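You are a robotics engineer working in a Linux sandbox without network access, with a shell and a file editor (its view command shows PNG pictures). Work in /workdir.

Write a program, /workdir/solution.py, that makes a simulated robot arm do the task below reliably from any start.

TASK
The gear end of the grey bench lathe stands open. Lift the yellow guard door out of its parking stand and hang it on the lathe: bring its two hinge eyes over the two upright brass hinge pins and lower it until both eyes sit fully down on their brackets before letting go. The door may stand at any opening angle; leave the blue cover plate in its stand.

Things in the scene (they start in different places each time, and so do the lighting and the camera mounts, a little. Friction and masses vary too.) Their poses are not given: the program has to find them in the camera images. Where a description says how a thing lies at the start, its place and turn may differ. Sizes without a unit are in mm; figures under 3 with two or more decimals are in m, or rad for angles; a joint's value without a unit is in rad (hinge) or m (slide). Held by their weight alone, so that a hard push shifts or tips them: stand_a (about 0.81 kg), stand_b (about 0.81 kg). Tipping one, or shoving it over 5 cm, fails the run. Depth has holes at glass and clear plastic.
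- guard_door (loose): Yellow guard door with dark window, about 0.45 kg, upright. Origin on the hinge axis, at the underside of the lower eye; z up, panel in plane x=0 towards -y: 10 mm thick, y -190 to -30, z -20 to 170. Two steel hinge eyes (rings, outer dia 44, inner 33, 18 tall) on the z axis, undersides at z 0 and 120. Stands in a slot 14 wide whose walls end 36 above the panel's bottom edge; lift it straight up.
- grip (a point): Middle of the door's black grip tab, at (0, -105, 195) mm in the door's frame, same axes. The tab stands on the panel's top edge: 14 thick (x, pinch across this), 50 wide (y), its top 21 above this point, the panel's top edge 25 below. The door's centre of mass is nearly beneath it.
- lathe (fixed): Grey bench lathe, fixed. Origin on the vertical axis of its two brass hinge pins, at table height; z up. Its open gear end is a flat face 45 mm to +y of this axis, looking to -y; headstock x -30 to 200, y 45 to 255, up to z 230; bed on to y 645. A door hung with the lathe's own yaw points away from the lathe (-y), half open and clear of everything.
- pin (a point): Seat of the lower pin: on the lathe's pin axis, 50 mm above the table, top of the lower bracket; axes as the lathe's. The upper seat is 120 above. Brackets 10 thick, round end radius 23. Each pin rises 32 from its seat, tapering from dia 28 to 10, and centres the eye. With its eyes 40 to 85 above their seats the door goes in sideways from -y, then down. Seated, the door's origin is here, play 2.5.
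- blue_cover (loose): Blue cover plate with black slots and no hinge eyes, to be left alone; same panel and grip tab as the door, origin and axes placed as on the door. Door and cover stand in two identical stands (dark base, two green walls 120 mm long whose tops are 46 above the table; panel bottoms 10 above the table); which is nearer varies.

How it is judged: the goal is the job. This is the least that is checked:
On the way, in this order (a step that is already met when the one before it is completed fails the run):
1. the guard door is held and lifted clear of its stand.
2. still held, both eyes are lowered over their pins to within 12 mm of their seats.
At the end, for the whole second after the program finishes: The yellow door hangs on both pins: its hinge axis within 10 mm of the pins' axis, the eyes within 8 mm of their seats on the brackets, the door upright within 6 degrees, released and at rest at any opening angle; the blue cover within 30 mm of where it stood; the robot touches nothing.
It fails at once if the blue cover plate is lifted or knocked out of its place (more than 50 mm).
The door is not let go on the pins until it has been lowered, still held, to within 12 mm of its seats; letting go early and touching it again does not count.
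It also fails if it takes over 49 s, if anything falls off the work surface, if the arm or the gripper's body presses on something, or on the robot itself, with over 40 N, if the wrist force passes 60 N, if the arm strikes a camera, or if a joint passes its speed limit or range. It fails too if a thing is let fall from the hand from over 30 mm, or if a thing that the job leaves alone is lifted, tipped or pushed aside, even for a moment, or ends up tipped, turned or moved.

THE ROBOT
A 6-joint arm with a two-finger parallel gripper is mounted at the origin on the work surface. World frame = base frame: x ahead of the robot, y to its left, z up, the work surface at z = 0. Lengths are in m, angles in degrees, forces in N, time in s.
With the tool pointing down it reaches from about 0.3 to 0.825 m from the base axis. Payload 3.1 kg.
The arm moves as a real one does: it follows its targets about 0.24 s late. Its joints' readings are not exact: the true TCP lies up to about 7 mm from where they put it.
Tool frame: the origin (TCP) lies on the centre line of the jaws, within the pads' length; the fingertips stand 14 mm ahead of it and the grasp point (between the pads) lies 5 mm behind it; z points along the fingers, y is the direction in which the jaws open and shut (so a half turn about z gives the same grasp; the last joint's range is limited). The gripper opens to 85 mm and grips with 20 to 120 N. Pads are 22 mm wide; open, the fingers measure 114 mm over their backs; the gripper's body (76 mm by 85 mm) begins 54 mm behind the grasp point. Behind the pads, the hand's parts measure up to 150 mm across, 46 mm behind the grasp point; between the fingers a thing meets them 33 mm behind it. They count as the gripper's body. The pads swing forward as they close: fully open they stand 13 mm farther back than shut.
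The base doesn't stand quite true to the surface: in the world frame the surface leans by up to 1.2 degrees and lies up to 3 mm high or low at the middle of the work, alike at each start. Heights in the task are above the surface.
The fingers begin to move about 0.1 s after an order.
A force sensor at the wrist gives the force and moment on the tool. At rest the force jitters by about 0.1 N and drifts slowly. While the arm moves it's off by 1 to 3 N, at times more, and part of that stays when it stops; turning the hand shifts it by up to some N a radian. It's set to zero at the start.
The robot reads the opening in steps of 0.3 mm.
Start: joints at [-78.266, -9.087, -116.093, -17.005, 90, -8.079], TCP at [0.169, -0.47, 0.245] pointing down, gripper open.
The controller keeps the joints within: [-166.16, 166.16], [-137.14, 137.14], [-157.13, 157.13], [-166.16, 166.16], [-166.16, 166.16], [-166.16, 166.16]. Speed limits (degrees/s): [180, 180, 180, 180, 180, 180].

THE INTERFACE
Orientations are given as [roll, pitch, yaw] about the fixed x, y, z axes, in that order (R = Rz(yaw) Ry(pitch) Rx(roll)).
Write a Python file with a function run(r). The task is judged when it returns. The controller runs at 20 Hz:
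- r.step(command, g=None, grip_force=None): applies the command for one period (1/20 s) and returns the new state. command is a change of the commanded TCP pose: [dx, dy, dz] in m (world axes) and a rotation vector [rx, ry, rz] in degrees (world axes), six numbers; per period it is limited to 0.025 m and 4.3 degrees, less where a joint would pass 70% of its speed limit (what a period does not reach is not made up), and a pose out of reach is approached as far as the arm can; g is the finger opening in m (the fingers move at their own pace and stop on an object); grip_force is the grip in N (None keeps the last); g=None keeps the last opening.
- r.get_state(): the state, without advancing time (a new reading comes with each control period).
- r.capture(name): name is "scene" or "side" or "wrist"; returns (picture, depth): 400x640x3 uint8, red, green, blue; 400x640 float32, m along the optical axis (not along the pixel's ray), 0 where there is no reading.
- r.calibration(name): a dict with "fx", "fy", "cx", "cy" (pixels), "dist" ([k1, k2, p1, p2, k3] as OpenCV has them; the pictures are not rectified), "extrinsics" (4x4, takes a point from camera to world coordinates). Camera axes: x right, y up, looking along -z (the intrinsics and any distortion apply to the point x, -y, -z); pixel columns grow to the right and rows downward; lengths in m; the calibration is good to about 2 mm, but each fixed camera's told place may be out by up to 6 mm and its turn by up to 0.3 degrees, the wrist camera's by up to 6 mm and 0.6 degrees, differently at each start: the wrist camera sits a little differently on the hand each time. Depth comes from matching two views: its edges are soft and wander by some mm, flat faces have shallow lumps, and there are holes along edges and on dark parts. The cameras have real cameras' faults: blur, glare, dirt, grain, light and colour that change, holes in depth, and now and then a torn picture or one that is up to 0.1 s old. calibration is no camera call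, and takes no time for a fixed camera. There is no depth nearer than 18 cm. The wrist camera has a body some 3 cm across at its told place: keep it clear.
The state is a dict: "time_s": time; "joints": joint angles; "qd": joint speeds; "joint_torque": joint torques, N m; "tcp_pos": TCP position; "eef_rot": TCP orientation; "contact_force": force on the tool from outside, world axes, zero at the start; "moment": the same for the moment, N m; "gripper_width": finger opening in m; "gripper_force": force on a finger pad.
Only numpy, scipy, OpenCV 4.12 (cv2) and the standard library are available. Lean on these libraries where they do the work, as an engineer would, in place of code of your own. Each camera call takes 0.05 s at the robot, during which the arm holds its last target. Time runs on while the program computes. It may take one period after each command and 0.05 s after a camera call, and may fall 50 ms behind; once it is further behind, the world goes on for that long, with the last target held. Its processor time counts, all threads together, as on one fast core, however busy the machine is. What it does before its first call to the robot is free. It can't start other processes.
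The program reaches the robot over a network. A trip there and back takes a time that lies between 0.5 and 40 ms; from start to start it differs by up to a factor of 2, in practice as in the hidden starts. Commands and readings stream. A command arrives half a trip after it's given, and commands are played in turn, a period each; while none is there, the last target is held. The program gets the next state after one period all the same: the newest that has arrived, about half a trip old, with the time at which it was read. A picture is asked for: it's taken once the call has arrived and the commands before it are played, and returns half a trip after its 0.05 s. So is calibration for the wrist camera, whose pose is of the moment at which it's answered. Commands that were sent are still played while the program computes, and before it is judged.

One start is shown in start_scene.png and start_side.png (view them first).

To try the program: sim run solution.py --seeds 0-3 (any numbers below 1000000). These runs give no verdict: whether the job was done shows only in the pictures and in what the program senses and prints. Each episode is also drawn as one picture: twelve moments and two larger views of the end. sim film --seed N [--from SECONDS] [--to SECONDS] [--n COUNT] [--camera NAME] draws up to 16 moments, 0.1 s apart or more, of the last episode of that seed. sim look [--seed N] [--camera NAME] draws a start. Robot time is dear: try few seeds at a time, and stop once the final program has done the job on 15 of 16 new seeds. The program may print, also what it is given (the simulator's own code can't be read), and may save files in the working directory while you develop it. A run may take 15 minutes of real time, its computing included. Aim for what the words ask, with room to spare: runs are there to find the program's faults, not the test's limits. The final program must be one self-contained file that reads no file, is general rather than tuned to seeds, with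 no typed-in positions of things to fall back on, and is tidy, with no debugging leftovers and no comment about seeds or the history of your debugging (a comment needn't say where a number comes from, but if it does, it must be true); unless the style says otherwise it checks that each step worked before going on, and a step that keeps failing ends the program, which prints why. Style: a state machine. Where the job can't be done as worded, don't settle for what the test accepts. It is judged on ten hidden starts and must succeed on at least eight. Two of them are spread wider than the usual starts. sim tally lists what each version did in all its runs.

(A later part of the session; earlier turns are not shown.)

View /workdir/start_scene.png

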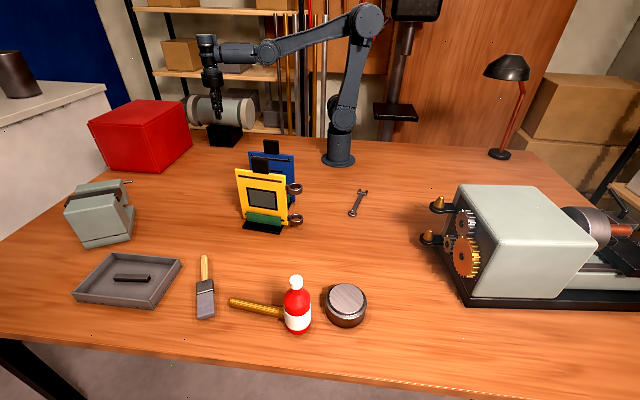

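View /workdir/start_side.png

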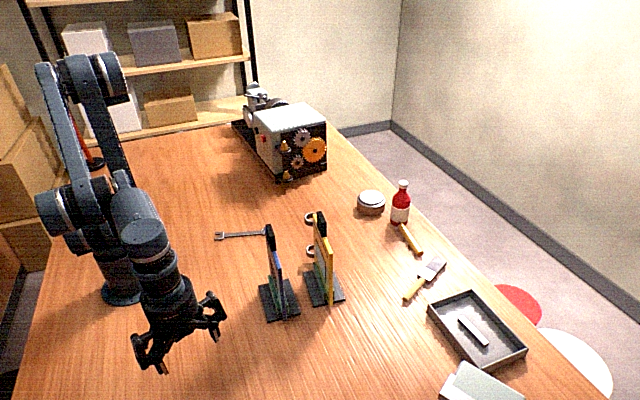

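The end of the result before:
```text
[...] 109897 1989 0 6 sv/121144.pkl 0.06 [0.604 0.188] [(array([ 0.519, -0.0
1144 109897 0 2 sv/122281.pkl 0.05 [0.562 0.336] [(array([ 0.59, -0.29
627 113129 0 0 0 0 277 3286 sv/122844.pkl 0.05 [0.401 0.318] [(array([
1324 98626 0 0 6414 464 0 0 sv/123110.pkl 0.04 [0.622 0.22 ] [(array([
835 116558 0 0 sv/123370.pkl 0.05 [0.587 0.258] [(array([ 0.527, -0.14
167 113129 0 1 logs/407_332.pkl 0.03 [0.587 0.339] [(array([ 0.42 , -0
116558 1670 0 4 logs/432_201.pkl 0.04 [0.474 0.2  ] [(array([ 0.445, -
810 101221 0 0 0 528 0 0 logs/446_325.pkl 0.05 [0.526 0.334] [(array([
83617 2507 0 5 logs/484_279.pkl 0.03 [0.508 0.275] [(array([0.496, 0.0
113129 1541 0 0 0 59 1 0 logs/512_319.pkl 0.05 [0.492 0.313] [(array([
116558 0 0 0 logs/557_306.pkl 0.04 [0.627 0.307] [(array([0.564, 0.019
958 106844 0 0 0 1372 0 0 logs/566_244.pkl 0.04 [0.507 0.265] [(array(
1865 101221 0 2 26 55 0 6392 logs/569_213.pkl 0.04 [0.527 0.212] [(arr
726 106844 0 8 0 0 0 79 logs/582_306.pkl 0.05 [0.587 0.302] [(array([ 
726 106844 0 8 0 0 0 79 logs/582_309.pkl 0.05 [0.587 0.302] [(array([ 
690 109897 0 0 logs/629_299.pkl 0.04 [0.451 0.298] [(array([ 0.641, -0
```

```bash
cd /workdir; python3 -m pyflakes solution.py 2>&1 | head; grep -n "print\|#" solution.py; awk 'length>120' solution.py; sim run solution.py --seeds 1000-1007
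```

```text
22:# Door, in its own frame.
29:# Lathe, in its own frame.
36:# Arm with the tool pointing down, fitted to joint and TCP readings; reach and limit keep a margin.
42:HIGH_CARRY = 0.210  # above the entry height: the door's bottom edge passes over the cover's tab
55:# ---------------------------------------------------------------- geometry
120:# -------------------------------------------------------------- perception
207:        # The top is nearly square, so the best match for each quarter turn gets a hearing.
354:# ---------------------------------------------------------------- planning
406:        # Near its two ends a route cannot have more room than the ends themselves.
418:# ------------------------------------------------------------------ motion
501:# ----------------------------------------------------------- state machine
510:    # Where to turn when a state has failed twice.
523:                print(f"stopped before {self.state}: out of time")
528:                print(f"{self.state} failed: {failure}")
531:                    print(f"stopped: {self.state} keeps failing")
537:        print(f"the door hangs on its pins after {self.arm.state['time_s']:.1f} s")
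615:        # The pads centre the tab, so the camera's sideways error does not cancel by itself.
618:            print("the pads were not made out; using the camera's told place")
635:            # The joints break loose unevenly: start slowly so as not to jerk the stand.
708:        print(f"upper eye {off_axis * 1000:.1f} mm off the pins' axis, door {height * 1000:+.1f} mm from seat height")
seed 1000: ran (29.41 s, 0.39 s of it while the program computed)
  peaks (forces smoothed over 0.04 s; joint_speed as a share of its limit): {'wrist_N': 5.14, 'joint_speed': 0.23}
  printed:
    upper eye 3.9 mm off the pins' axis, door -3.0 mm from seat height
    the door hangs on its pins after 27.9 s
seed 1001: ran (27.27 s, 0.19 s of it while the program computed)
  peaks (forces smoothed over 0.04 s; joint_speed as a share of its limit): {'wrist_N': 5.95, 'joint_speed': 0.26}
  printed:
    upper eye 4.1 mm off the pins' axis, door -3.4 mm from seat height
    the door hangs on its pins after 25.8 s
seed 1002: ran (27.27 s, 0.36 s of it while the program computed)
  peaks (forces smoothed over 0.04 s; joint_speed as a share of its limit): {'wrist_N': 5.64, 'joint_speed': 0.28}
  printed:
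    upper eye 5.2 mm off the pins' axis, door -2.9 mm from seat height
    the door hangs on its pins after 25.8 s
seed 1003: ran (27.98 s, 0.26 s of it while the program computed)
  peaks (forces smoothed over 0.04 s; joint_speed as a share of its limit): {'wrist_N': 6.21, 'joint_speed': 0.24}
  printed:
    upper eye 4.1 mm off the pins' axis, door -3.1 mm from seat height
    the door hangs on its pins after 26.4 s
seed 1004: ran (27.34 s, 0.24 s of it while the program computed)
  peaks (forces smoothed over 0.04 s; joint_speed as a share of its limit): {'wrist_N': 5.8, 'joint_speed': 0.25}
  printed:
    upper eye 4.3 mm off the pins' axis, door -4.3 mm from seat height
    the door hangs on its pins after 25.8 s
seed 1005: ran (27.77 s, 0.4 s of it while the program computed)
  peaks (forces smoothed over 0.04 s; joint_speed as a share of its limit): {'wrist_N': 5.22, 'joint_speed': 0.24}
  printed:
    upper eye 4.0 mm off the pins' axis, door -2.1 mm from seat height
    the door hangs on its pins after 26.2 s
seed 1006: ran (29.77 s, 0.33 s of it while the program computed)
  peaks (forces smoothed over 0.04 s; joint_speed as a share of its limit): {'wrist_N': 6.38, 'joint_speed': 0.24}
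  printed:
    upper eye 4.0 mm off the pins' axis, door -3.3 mm from seat height
    the door hangs on its pins after 28.2 s
seed 1007: ran (29.21 s, 0.25 s of it while the program computed)
  peaks (forces smoothed over 0.04 s; joint_speed as a share of its limit): {'wrist_N': 6.58, 'joint_speed': 0.24}
  printed:
    upper eye 4.1 mm off the pins' axis, door -3.1 mm from seat height
    the door hangs on its pins after 27.7 s
seed 1000 drawn, picture: /workdir/pics/film_31_1000.png
seed 1001 drawn, picture: /workdir/pics/film_31_1001.png
seed 1002 drawn, picture: /workdir/pics/film_31_1002.png
seed 1003 drawn, picture: /workdir/pics/film_31_1003.png
seed 1004 drawn, picture: /workdir/pics/film_31_1004.png
seed 1005 drawn, picture: /workdir/pics/film_31_1005.png
seed 1006 drawn, picture: /workdir/pics/film_31_1006.png
seed 1007 drawn, picture: /workdir/pics/film_31_1007.png
8 run
```

```bash
cd /workdir; sim run solution.py --seeds 203-203; sim run solution.py --seeds 221-221; sim run solution.py --seeds 1008-1015; python3 -c "
import cv2,numpy as np,glob
fs=[glob.glob('pics/film_*_%d.png'%s)[-1] for s in list(range(1000,1016))+[203,221]]
t=[]
for f in fs:
    a=cv2.imread(f);w=cv2.resize(a[690:890,230:370],(210,300));s=cv2.resize(a[740:1100,800:1100],(250,300))
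    x=np.hstack([w,s]);x=np.clip(x*(115/x.mean()),0,255).astype(np.uint8);cv2.putText(x,f.split('_')[-1][:-4],(3,15),0,.5,(0,255,0),1);t.append(x)
t+=[t[0]*0]*2
cv2.imwrite('m.png',np.vstack([np.hstack(t[i:i+4]) for i in range(0,20,4)]))
t=[]
for f in fs:
    a=cv2.imread(f);t.append(cv2.resize(np.hstack([a[40:190,30:290],a[490:640,930:1190]]),None,fx=1.2,fy=1.2))
cv2.imwrite('m2.png',np.vstack([np.hstack(t[i:i+3]) for i in range(0,18,3)]))"
```

View /workdir/m.png

View /workdir/m2.png

```text
seed 203: ran (29.02 s, 0.21 s of it while the program computed)
  peaks (forces smoothed over 0.04 s; joint_speed as a share of its limit): {'wrist_N': 5.78, 'joint_speed': 0.22}
  printed:
    upper eye 4.0 mm off the pins' axis, door -2.3 mm from seat height
    the door hangs on its pins after 27.5 s
seed 203 drawn, picture: /workdir/pics/film_32_203.png
1 run
seed 221: ran (27.69 s, 0.21 s of it while the program computed)
  peaks (forces smoothed over 0.04 s; joint_speed as a share of its limit): {'wrist_N': 5.94, 'joint_speed': 0.28}
  printed:
    upper eye 5.3 mm off the pins' axis, door -2.9 mm from seat height
    the door hangs on its pins after 26.2 s
seed 221 drawn, picture: /workdir/pics/film_33_221.png
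1 run
seed 1008: ran (28.52 s, 0.43 s of it while the program computed)
  peaks (forces smoothed over 0.04 s; joint_speed as a share of its limit): {'wrist_N': 5.29, 'joint_speed': 0.33}
  printed:
    upper eye 5.1 mm off the pins' axis, door -2.8 mm from seat height
    the door hangs on its pins after 26.9 s
seed 1009: ran (28.24 s, 0.38 s of it while the program computed)
  peaks (forces smoothed over 0.04 s; joint_speed as a share of its limit): {'wrist_N': 6.02, 'joint_speed': 0.27}
  printed:
    upper eye 4.0 mm off the pins' axis, door -1.2 mm from seat height
    the door hangs on its pins after 26.7 s
seed 1010: ran (26.3 s, 0.34 s of it while the program computed)
  peaks (forces smoothed over 0.04 s; joint_speed as a share of its limit): {'wrist_N': 6.76, 'joint_speed': 0.25}
  printed:
    upper eye 5.3 mm off the pins' axis, door -3.2 mm from seat height
    the door hangs on its pins after 24.8 s
seed 1011: ran (29.82 s, 0.32 s of it while the program computed)
  peaks (forces smoothed over 0.04 s; joint_speed as a share of its limit): {'wrist_N': 5.78, 'joint_speed': 0.25}
  printed:
    upper eye 3.9 mm off the pins' axis, door -2.2 mm from seat height
    the door hangs on its pins after 28.2 s
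seed 1012: ran (28.77 s, 0.28 s of it while the program computed)
  peaks (forces smoothed over 0.04 s; joint_speed as a share of its limit): {'wrist_N': 5.87, 'joint_speed': 0.27}
  printed:
    upper eye 4.1 mm off the pins' axis, door -2.7 mm from seat height
    the door hangs on its pins after 27.3 s
seed 1013: ran (28.47 s, 0.15 s of it while the program computed)
  peaks (forces smoothed over 0.04 s; joint_speed as a share of its limit): {'wrist_N': 5.33, 'joint_speed': 0.29}
  printed:
    upper eye 4.1 mm off the pins' axis, door -1.4 mm from seat height
    the door hangs on its pins after 26.9 s
seed 1014: ran (29.46 s, 0.19 s of it while the program computed)
  peaks (forces smoothed over 0.04 s; joint_speed as a share of its limit): {'wrist_N': 6.11, 'joint_speed': 0.36}
  printed:
    upper eye 4.0 mm off the pins' axis, door -3.3 mm from seat height
    the door hangs on its pins after 28.0 s
seed 1015: ran (27.7 s, 0.13 s of it while the program computed)
  peaks (forces smoothed over 0.04 s; joint_speed as a share of its limit): {'wrist_N': 5.62, 'joint_speed': 0.3}
  printed:
    upper eye 4.0 mm off the pins' axis, door -1.7 mm from seat height
    the door hangs on its pins after 26.2 s
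seed 1008 drawn, picture: /workdir/pics/film_41_1008.png
seed 1009 drawn, picture: /workdir/pics/film_41_1009.png
seed 1010 drawn, picture: /workdir/pics/film_41_1010.png
seed 1011 drawn, picture: /workdir/pics/film_41_1011.png
seed 1012 drawn, picture: /workdir/pics/film_41_1012.png
seed 1013 drawn, picture: /workdir/pics/film_41_1013.png
seed 1014 drawn, picture: /workdir/pics/film_41_1014.png
seed 1015 drawn, picture: /workdir/pics/film_41_1015.png
8 run
```

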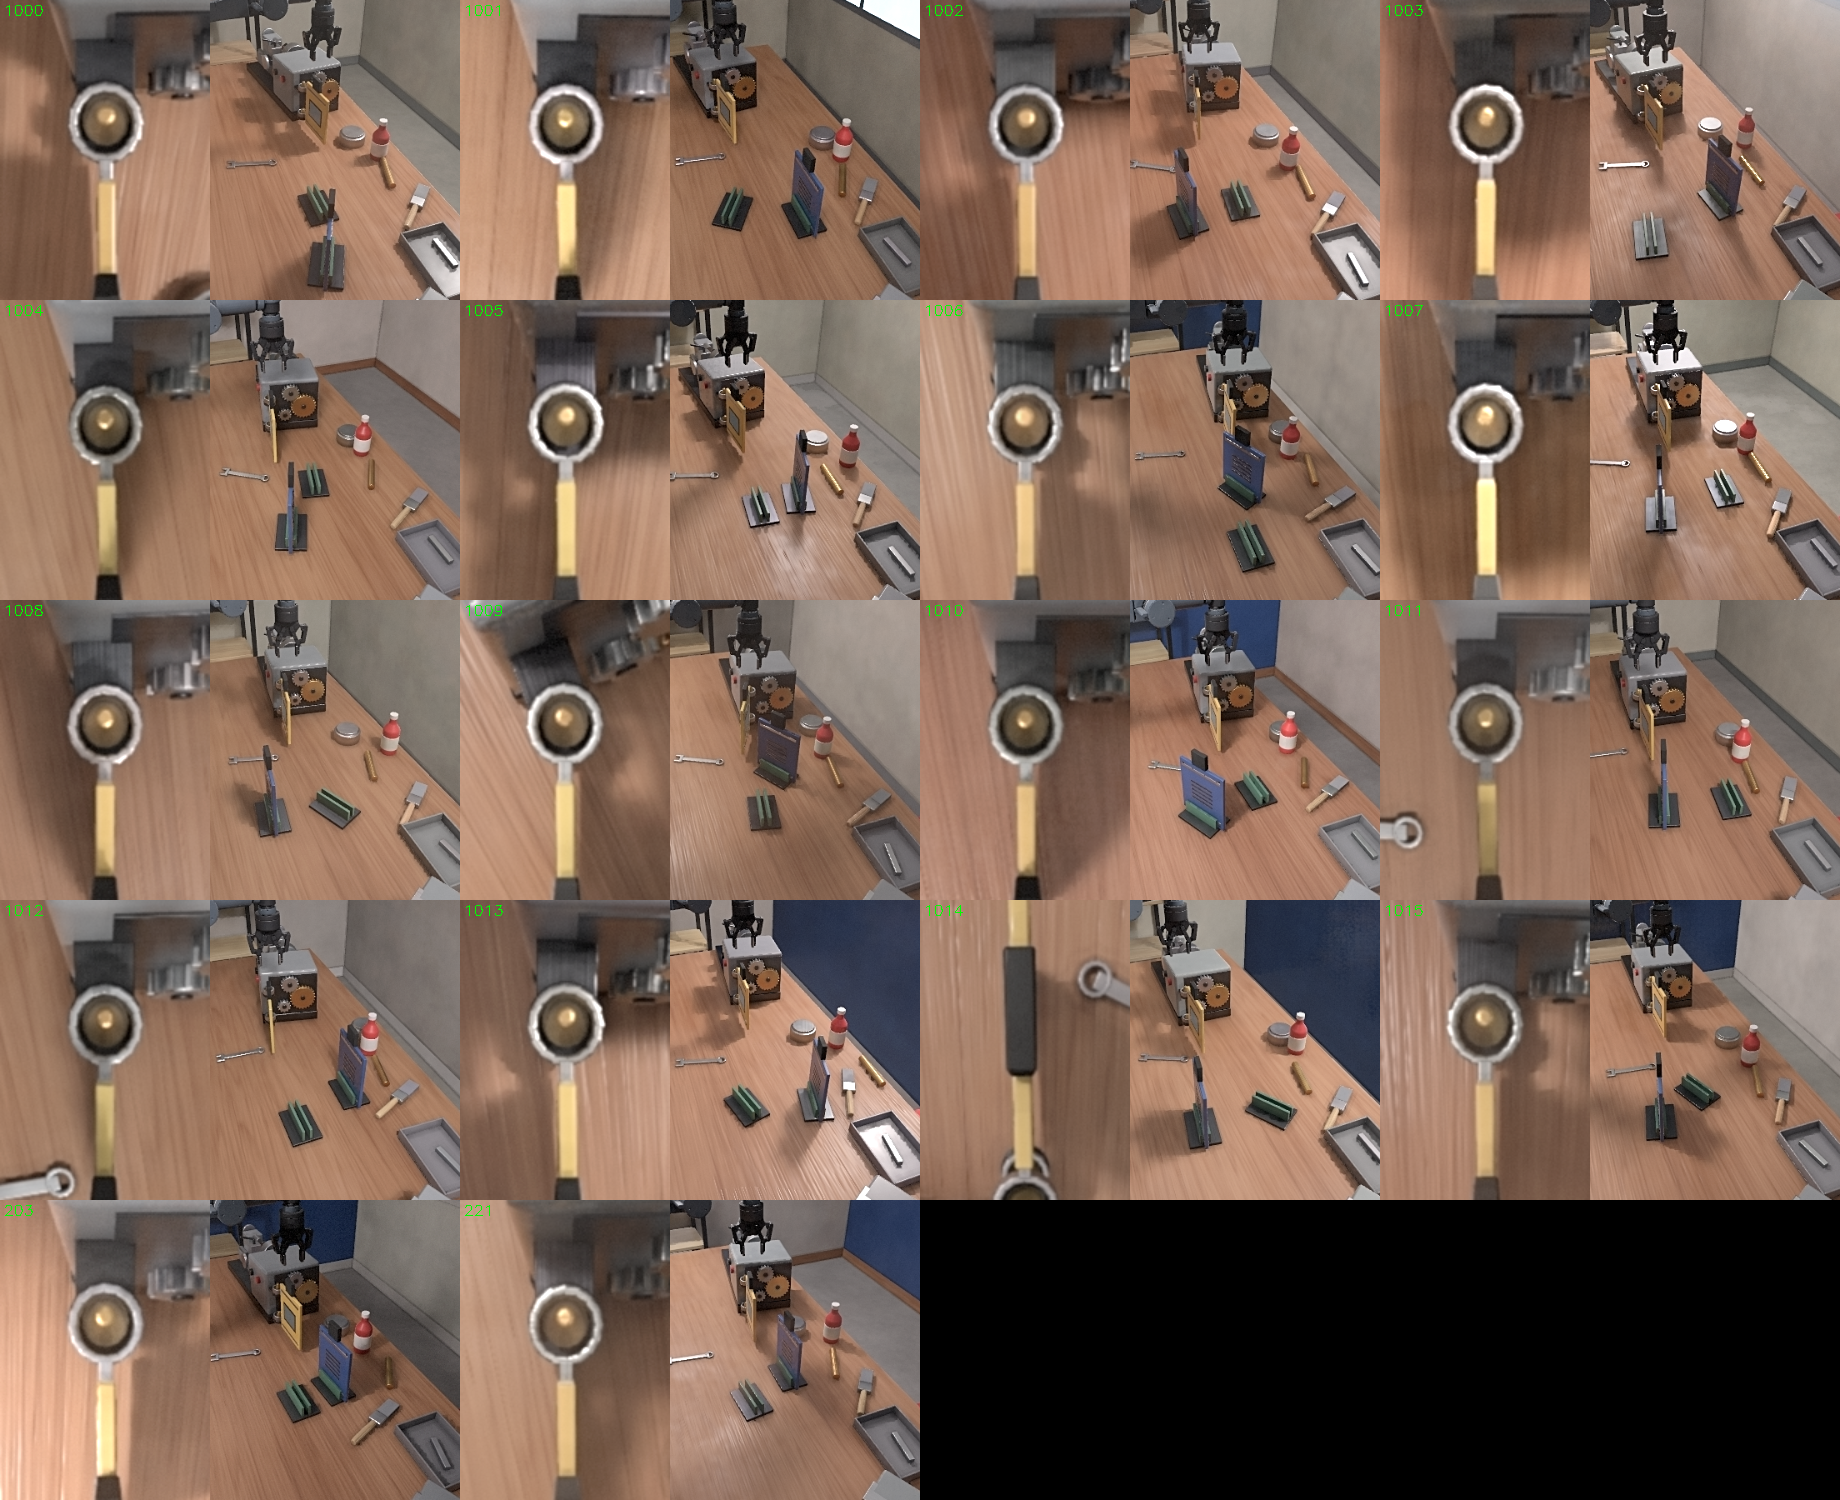

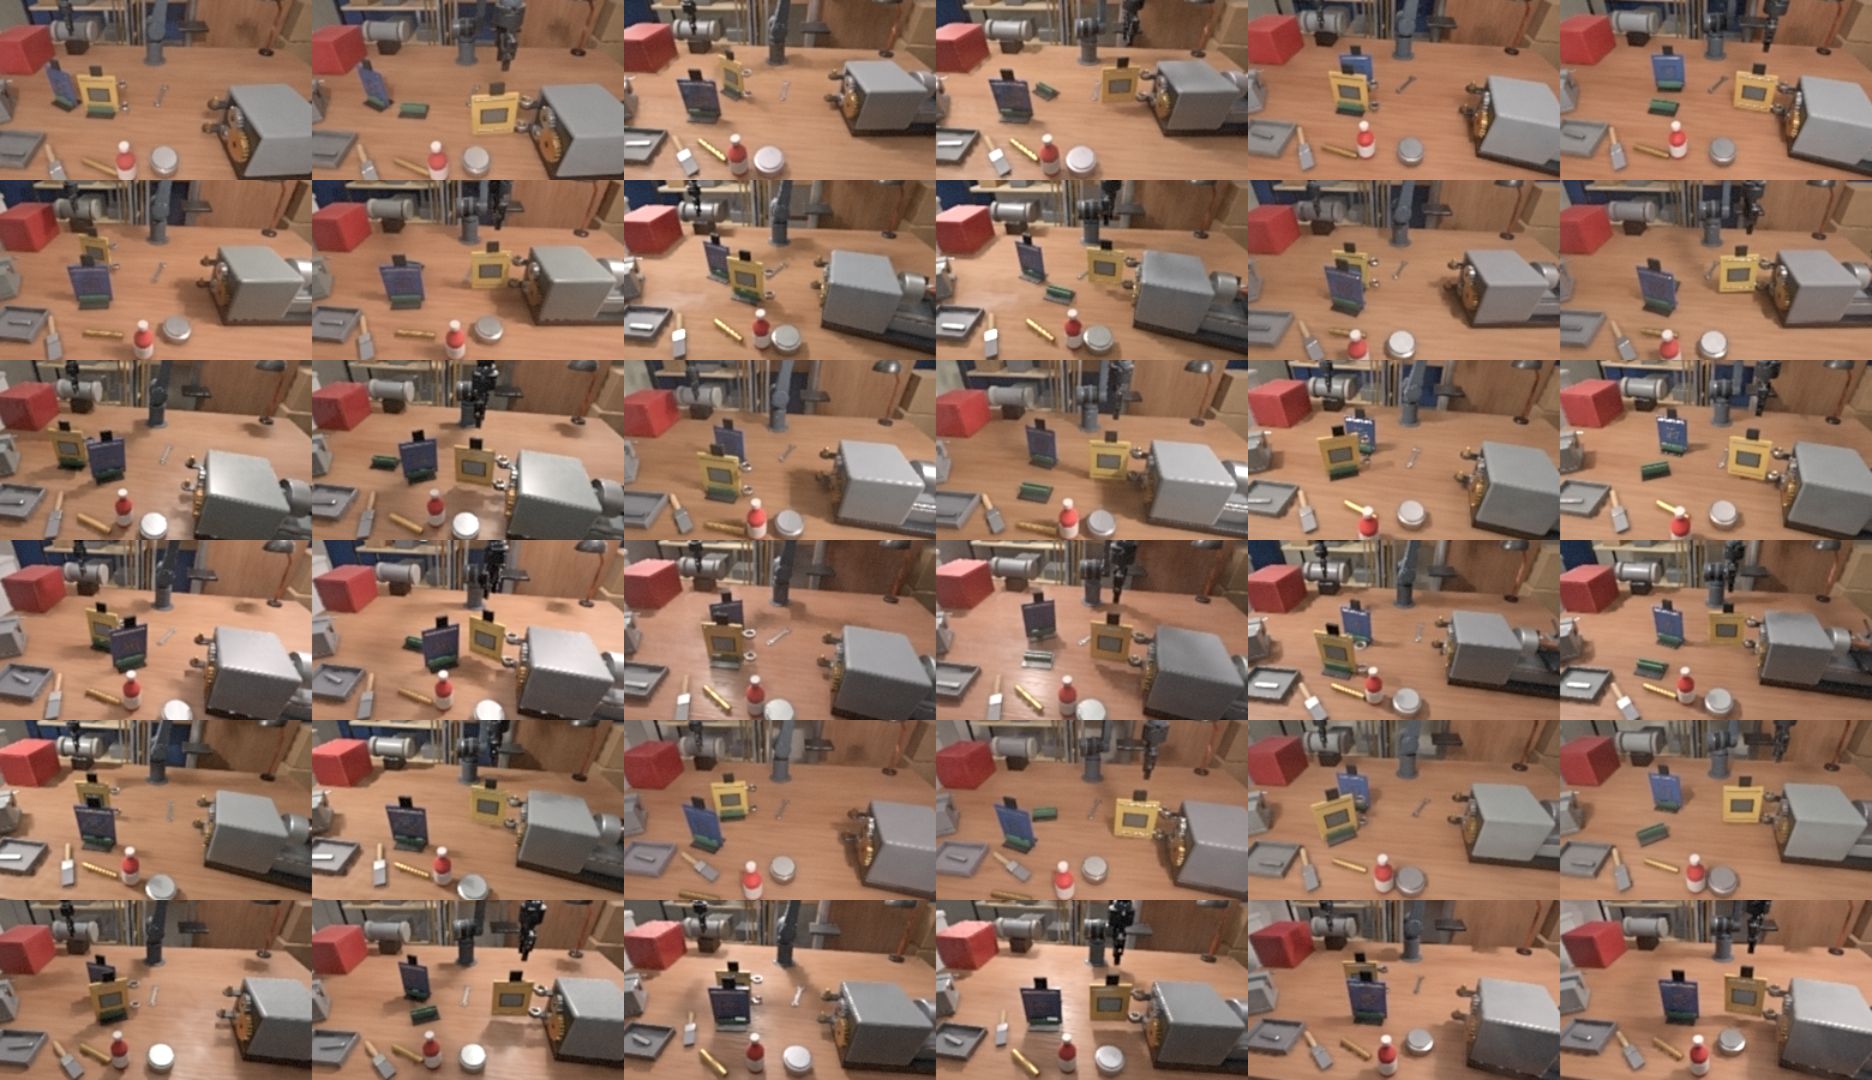

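```bash
cd /workdir; sim film --seed 1009 --from 14.5 --to 21 --n 12 --camera side | sed 's/.*picture: //' | tail -1 | xargs -I{} cp {} pics/last.png; sim tally; rm -rf logs sv __pycache__ d0_*.pkl d1_*.pkl m*.png l.txt p.py t.py t2.py t3.py sv*.py sol_dbg.py probe.py base.py fine.py util.py inh.py ana.py cmp.py wrap.py; ls
```

View /workdir/pics/last.png

```text
version 1, probe.py: 1 runs, on seeds 0; peak wrist force 0 N, highest fall 0 mm, largest shift of a thing to be left alone 0 mm
version 2, p.py: 3 runs, on seeds 1-3; peak wrist force 3 N, highest fall 0 mm, largest shift of a thing to be left alone 0 mm
version 3, t.py: 2 runs, on seeds 0-1; peak wrist force 6 N, highest fall 0 mm, largest shift of a thing to be left alone 4 mm
version 4, t.py: 6 runs, on seeds 2-3,6-9; peak wrist force 6 N, highest fall 0 mm, largest shift of a thing to be left alone 2 mm
version 5, t2.py: 1 runs, on seeds 14; peak wrist force 6 N, highest fall 0 mm, largest shift of a thing to be left alone 0 mm
version 6, t3.py: 1 runs, on seeds 16; peak wrist force 7 N, highest fall 0 mm, largest shift of a thing to be left alone 0 mm
version 7, t3.py: 1 runs, on seeds 10; peak wrist force 8 N, highest fall 0 mm, largest shift of a thing to be left alone 2 mm
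version 8, t3.py: 1 runs, on seeds 12; peak wrist force 11 N, highest fall 0 mm, largest shift of a thing to be left alone 0 mm
version 9, t3.py: 1 runs, on seeds 12; peak wrist force 12 N, highest fall 0 mm, largest shift of a thing to be left alone 0 mm
version 10, probe.py: 6 runs, on seeds 201,203,206,219,221,223; peak wrist force 0 N, highest fall 0 mm, largest shift of a thing to be left alone 0 mm
version 11, solution.py as it stands: 18 runs, on seeds 203,221,1000-1015; peak wrist force 7 N, highest fall 0 mm, largest shift of a thing to be left alone 2 mm
pics
solution.py
start_scene.png
start_side.png
```

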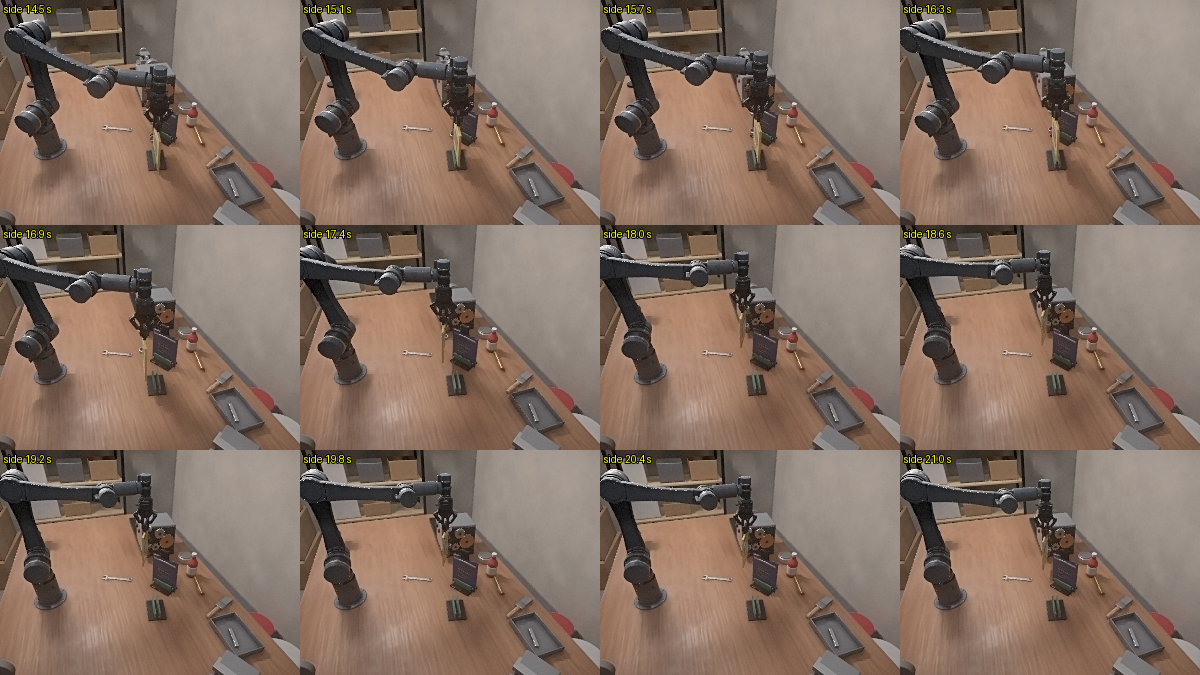

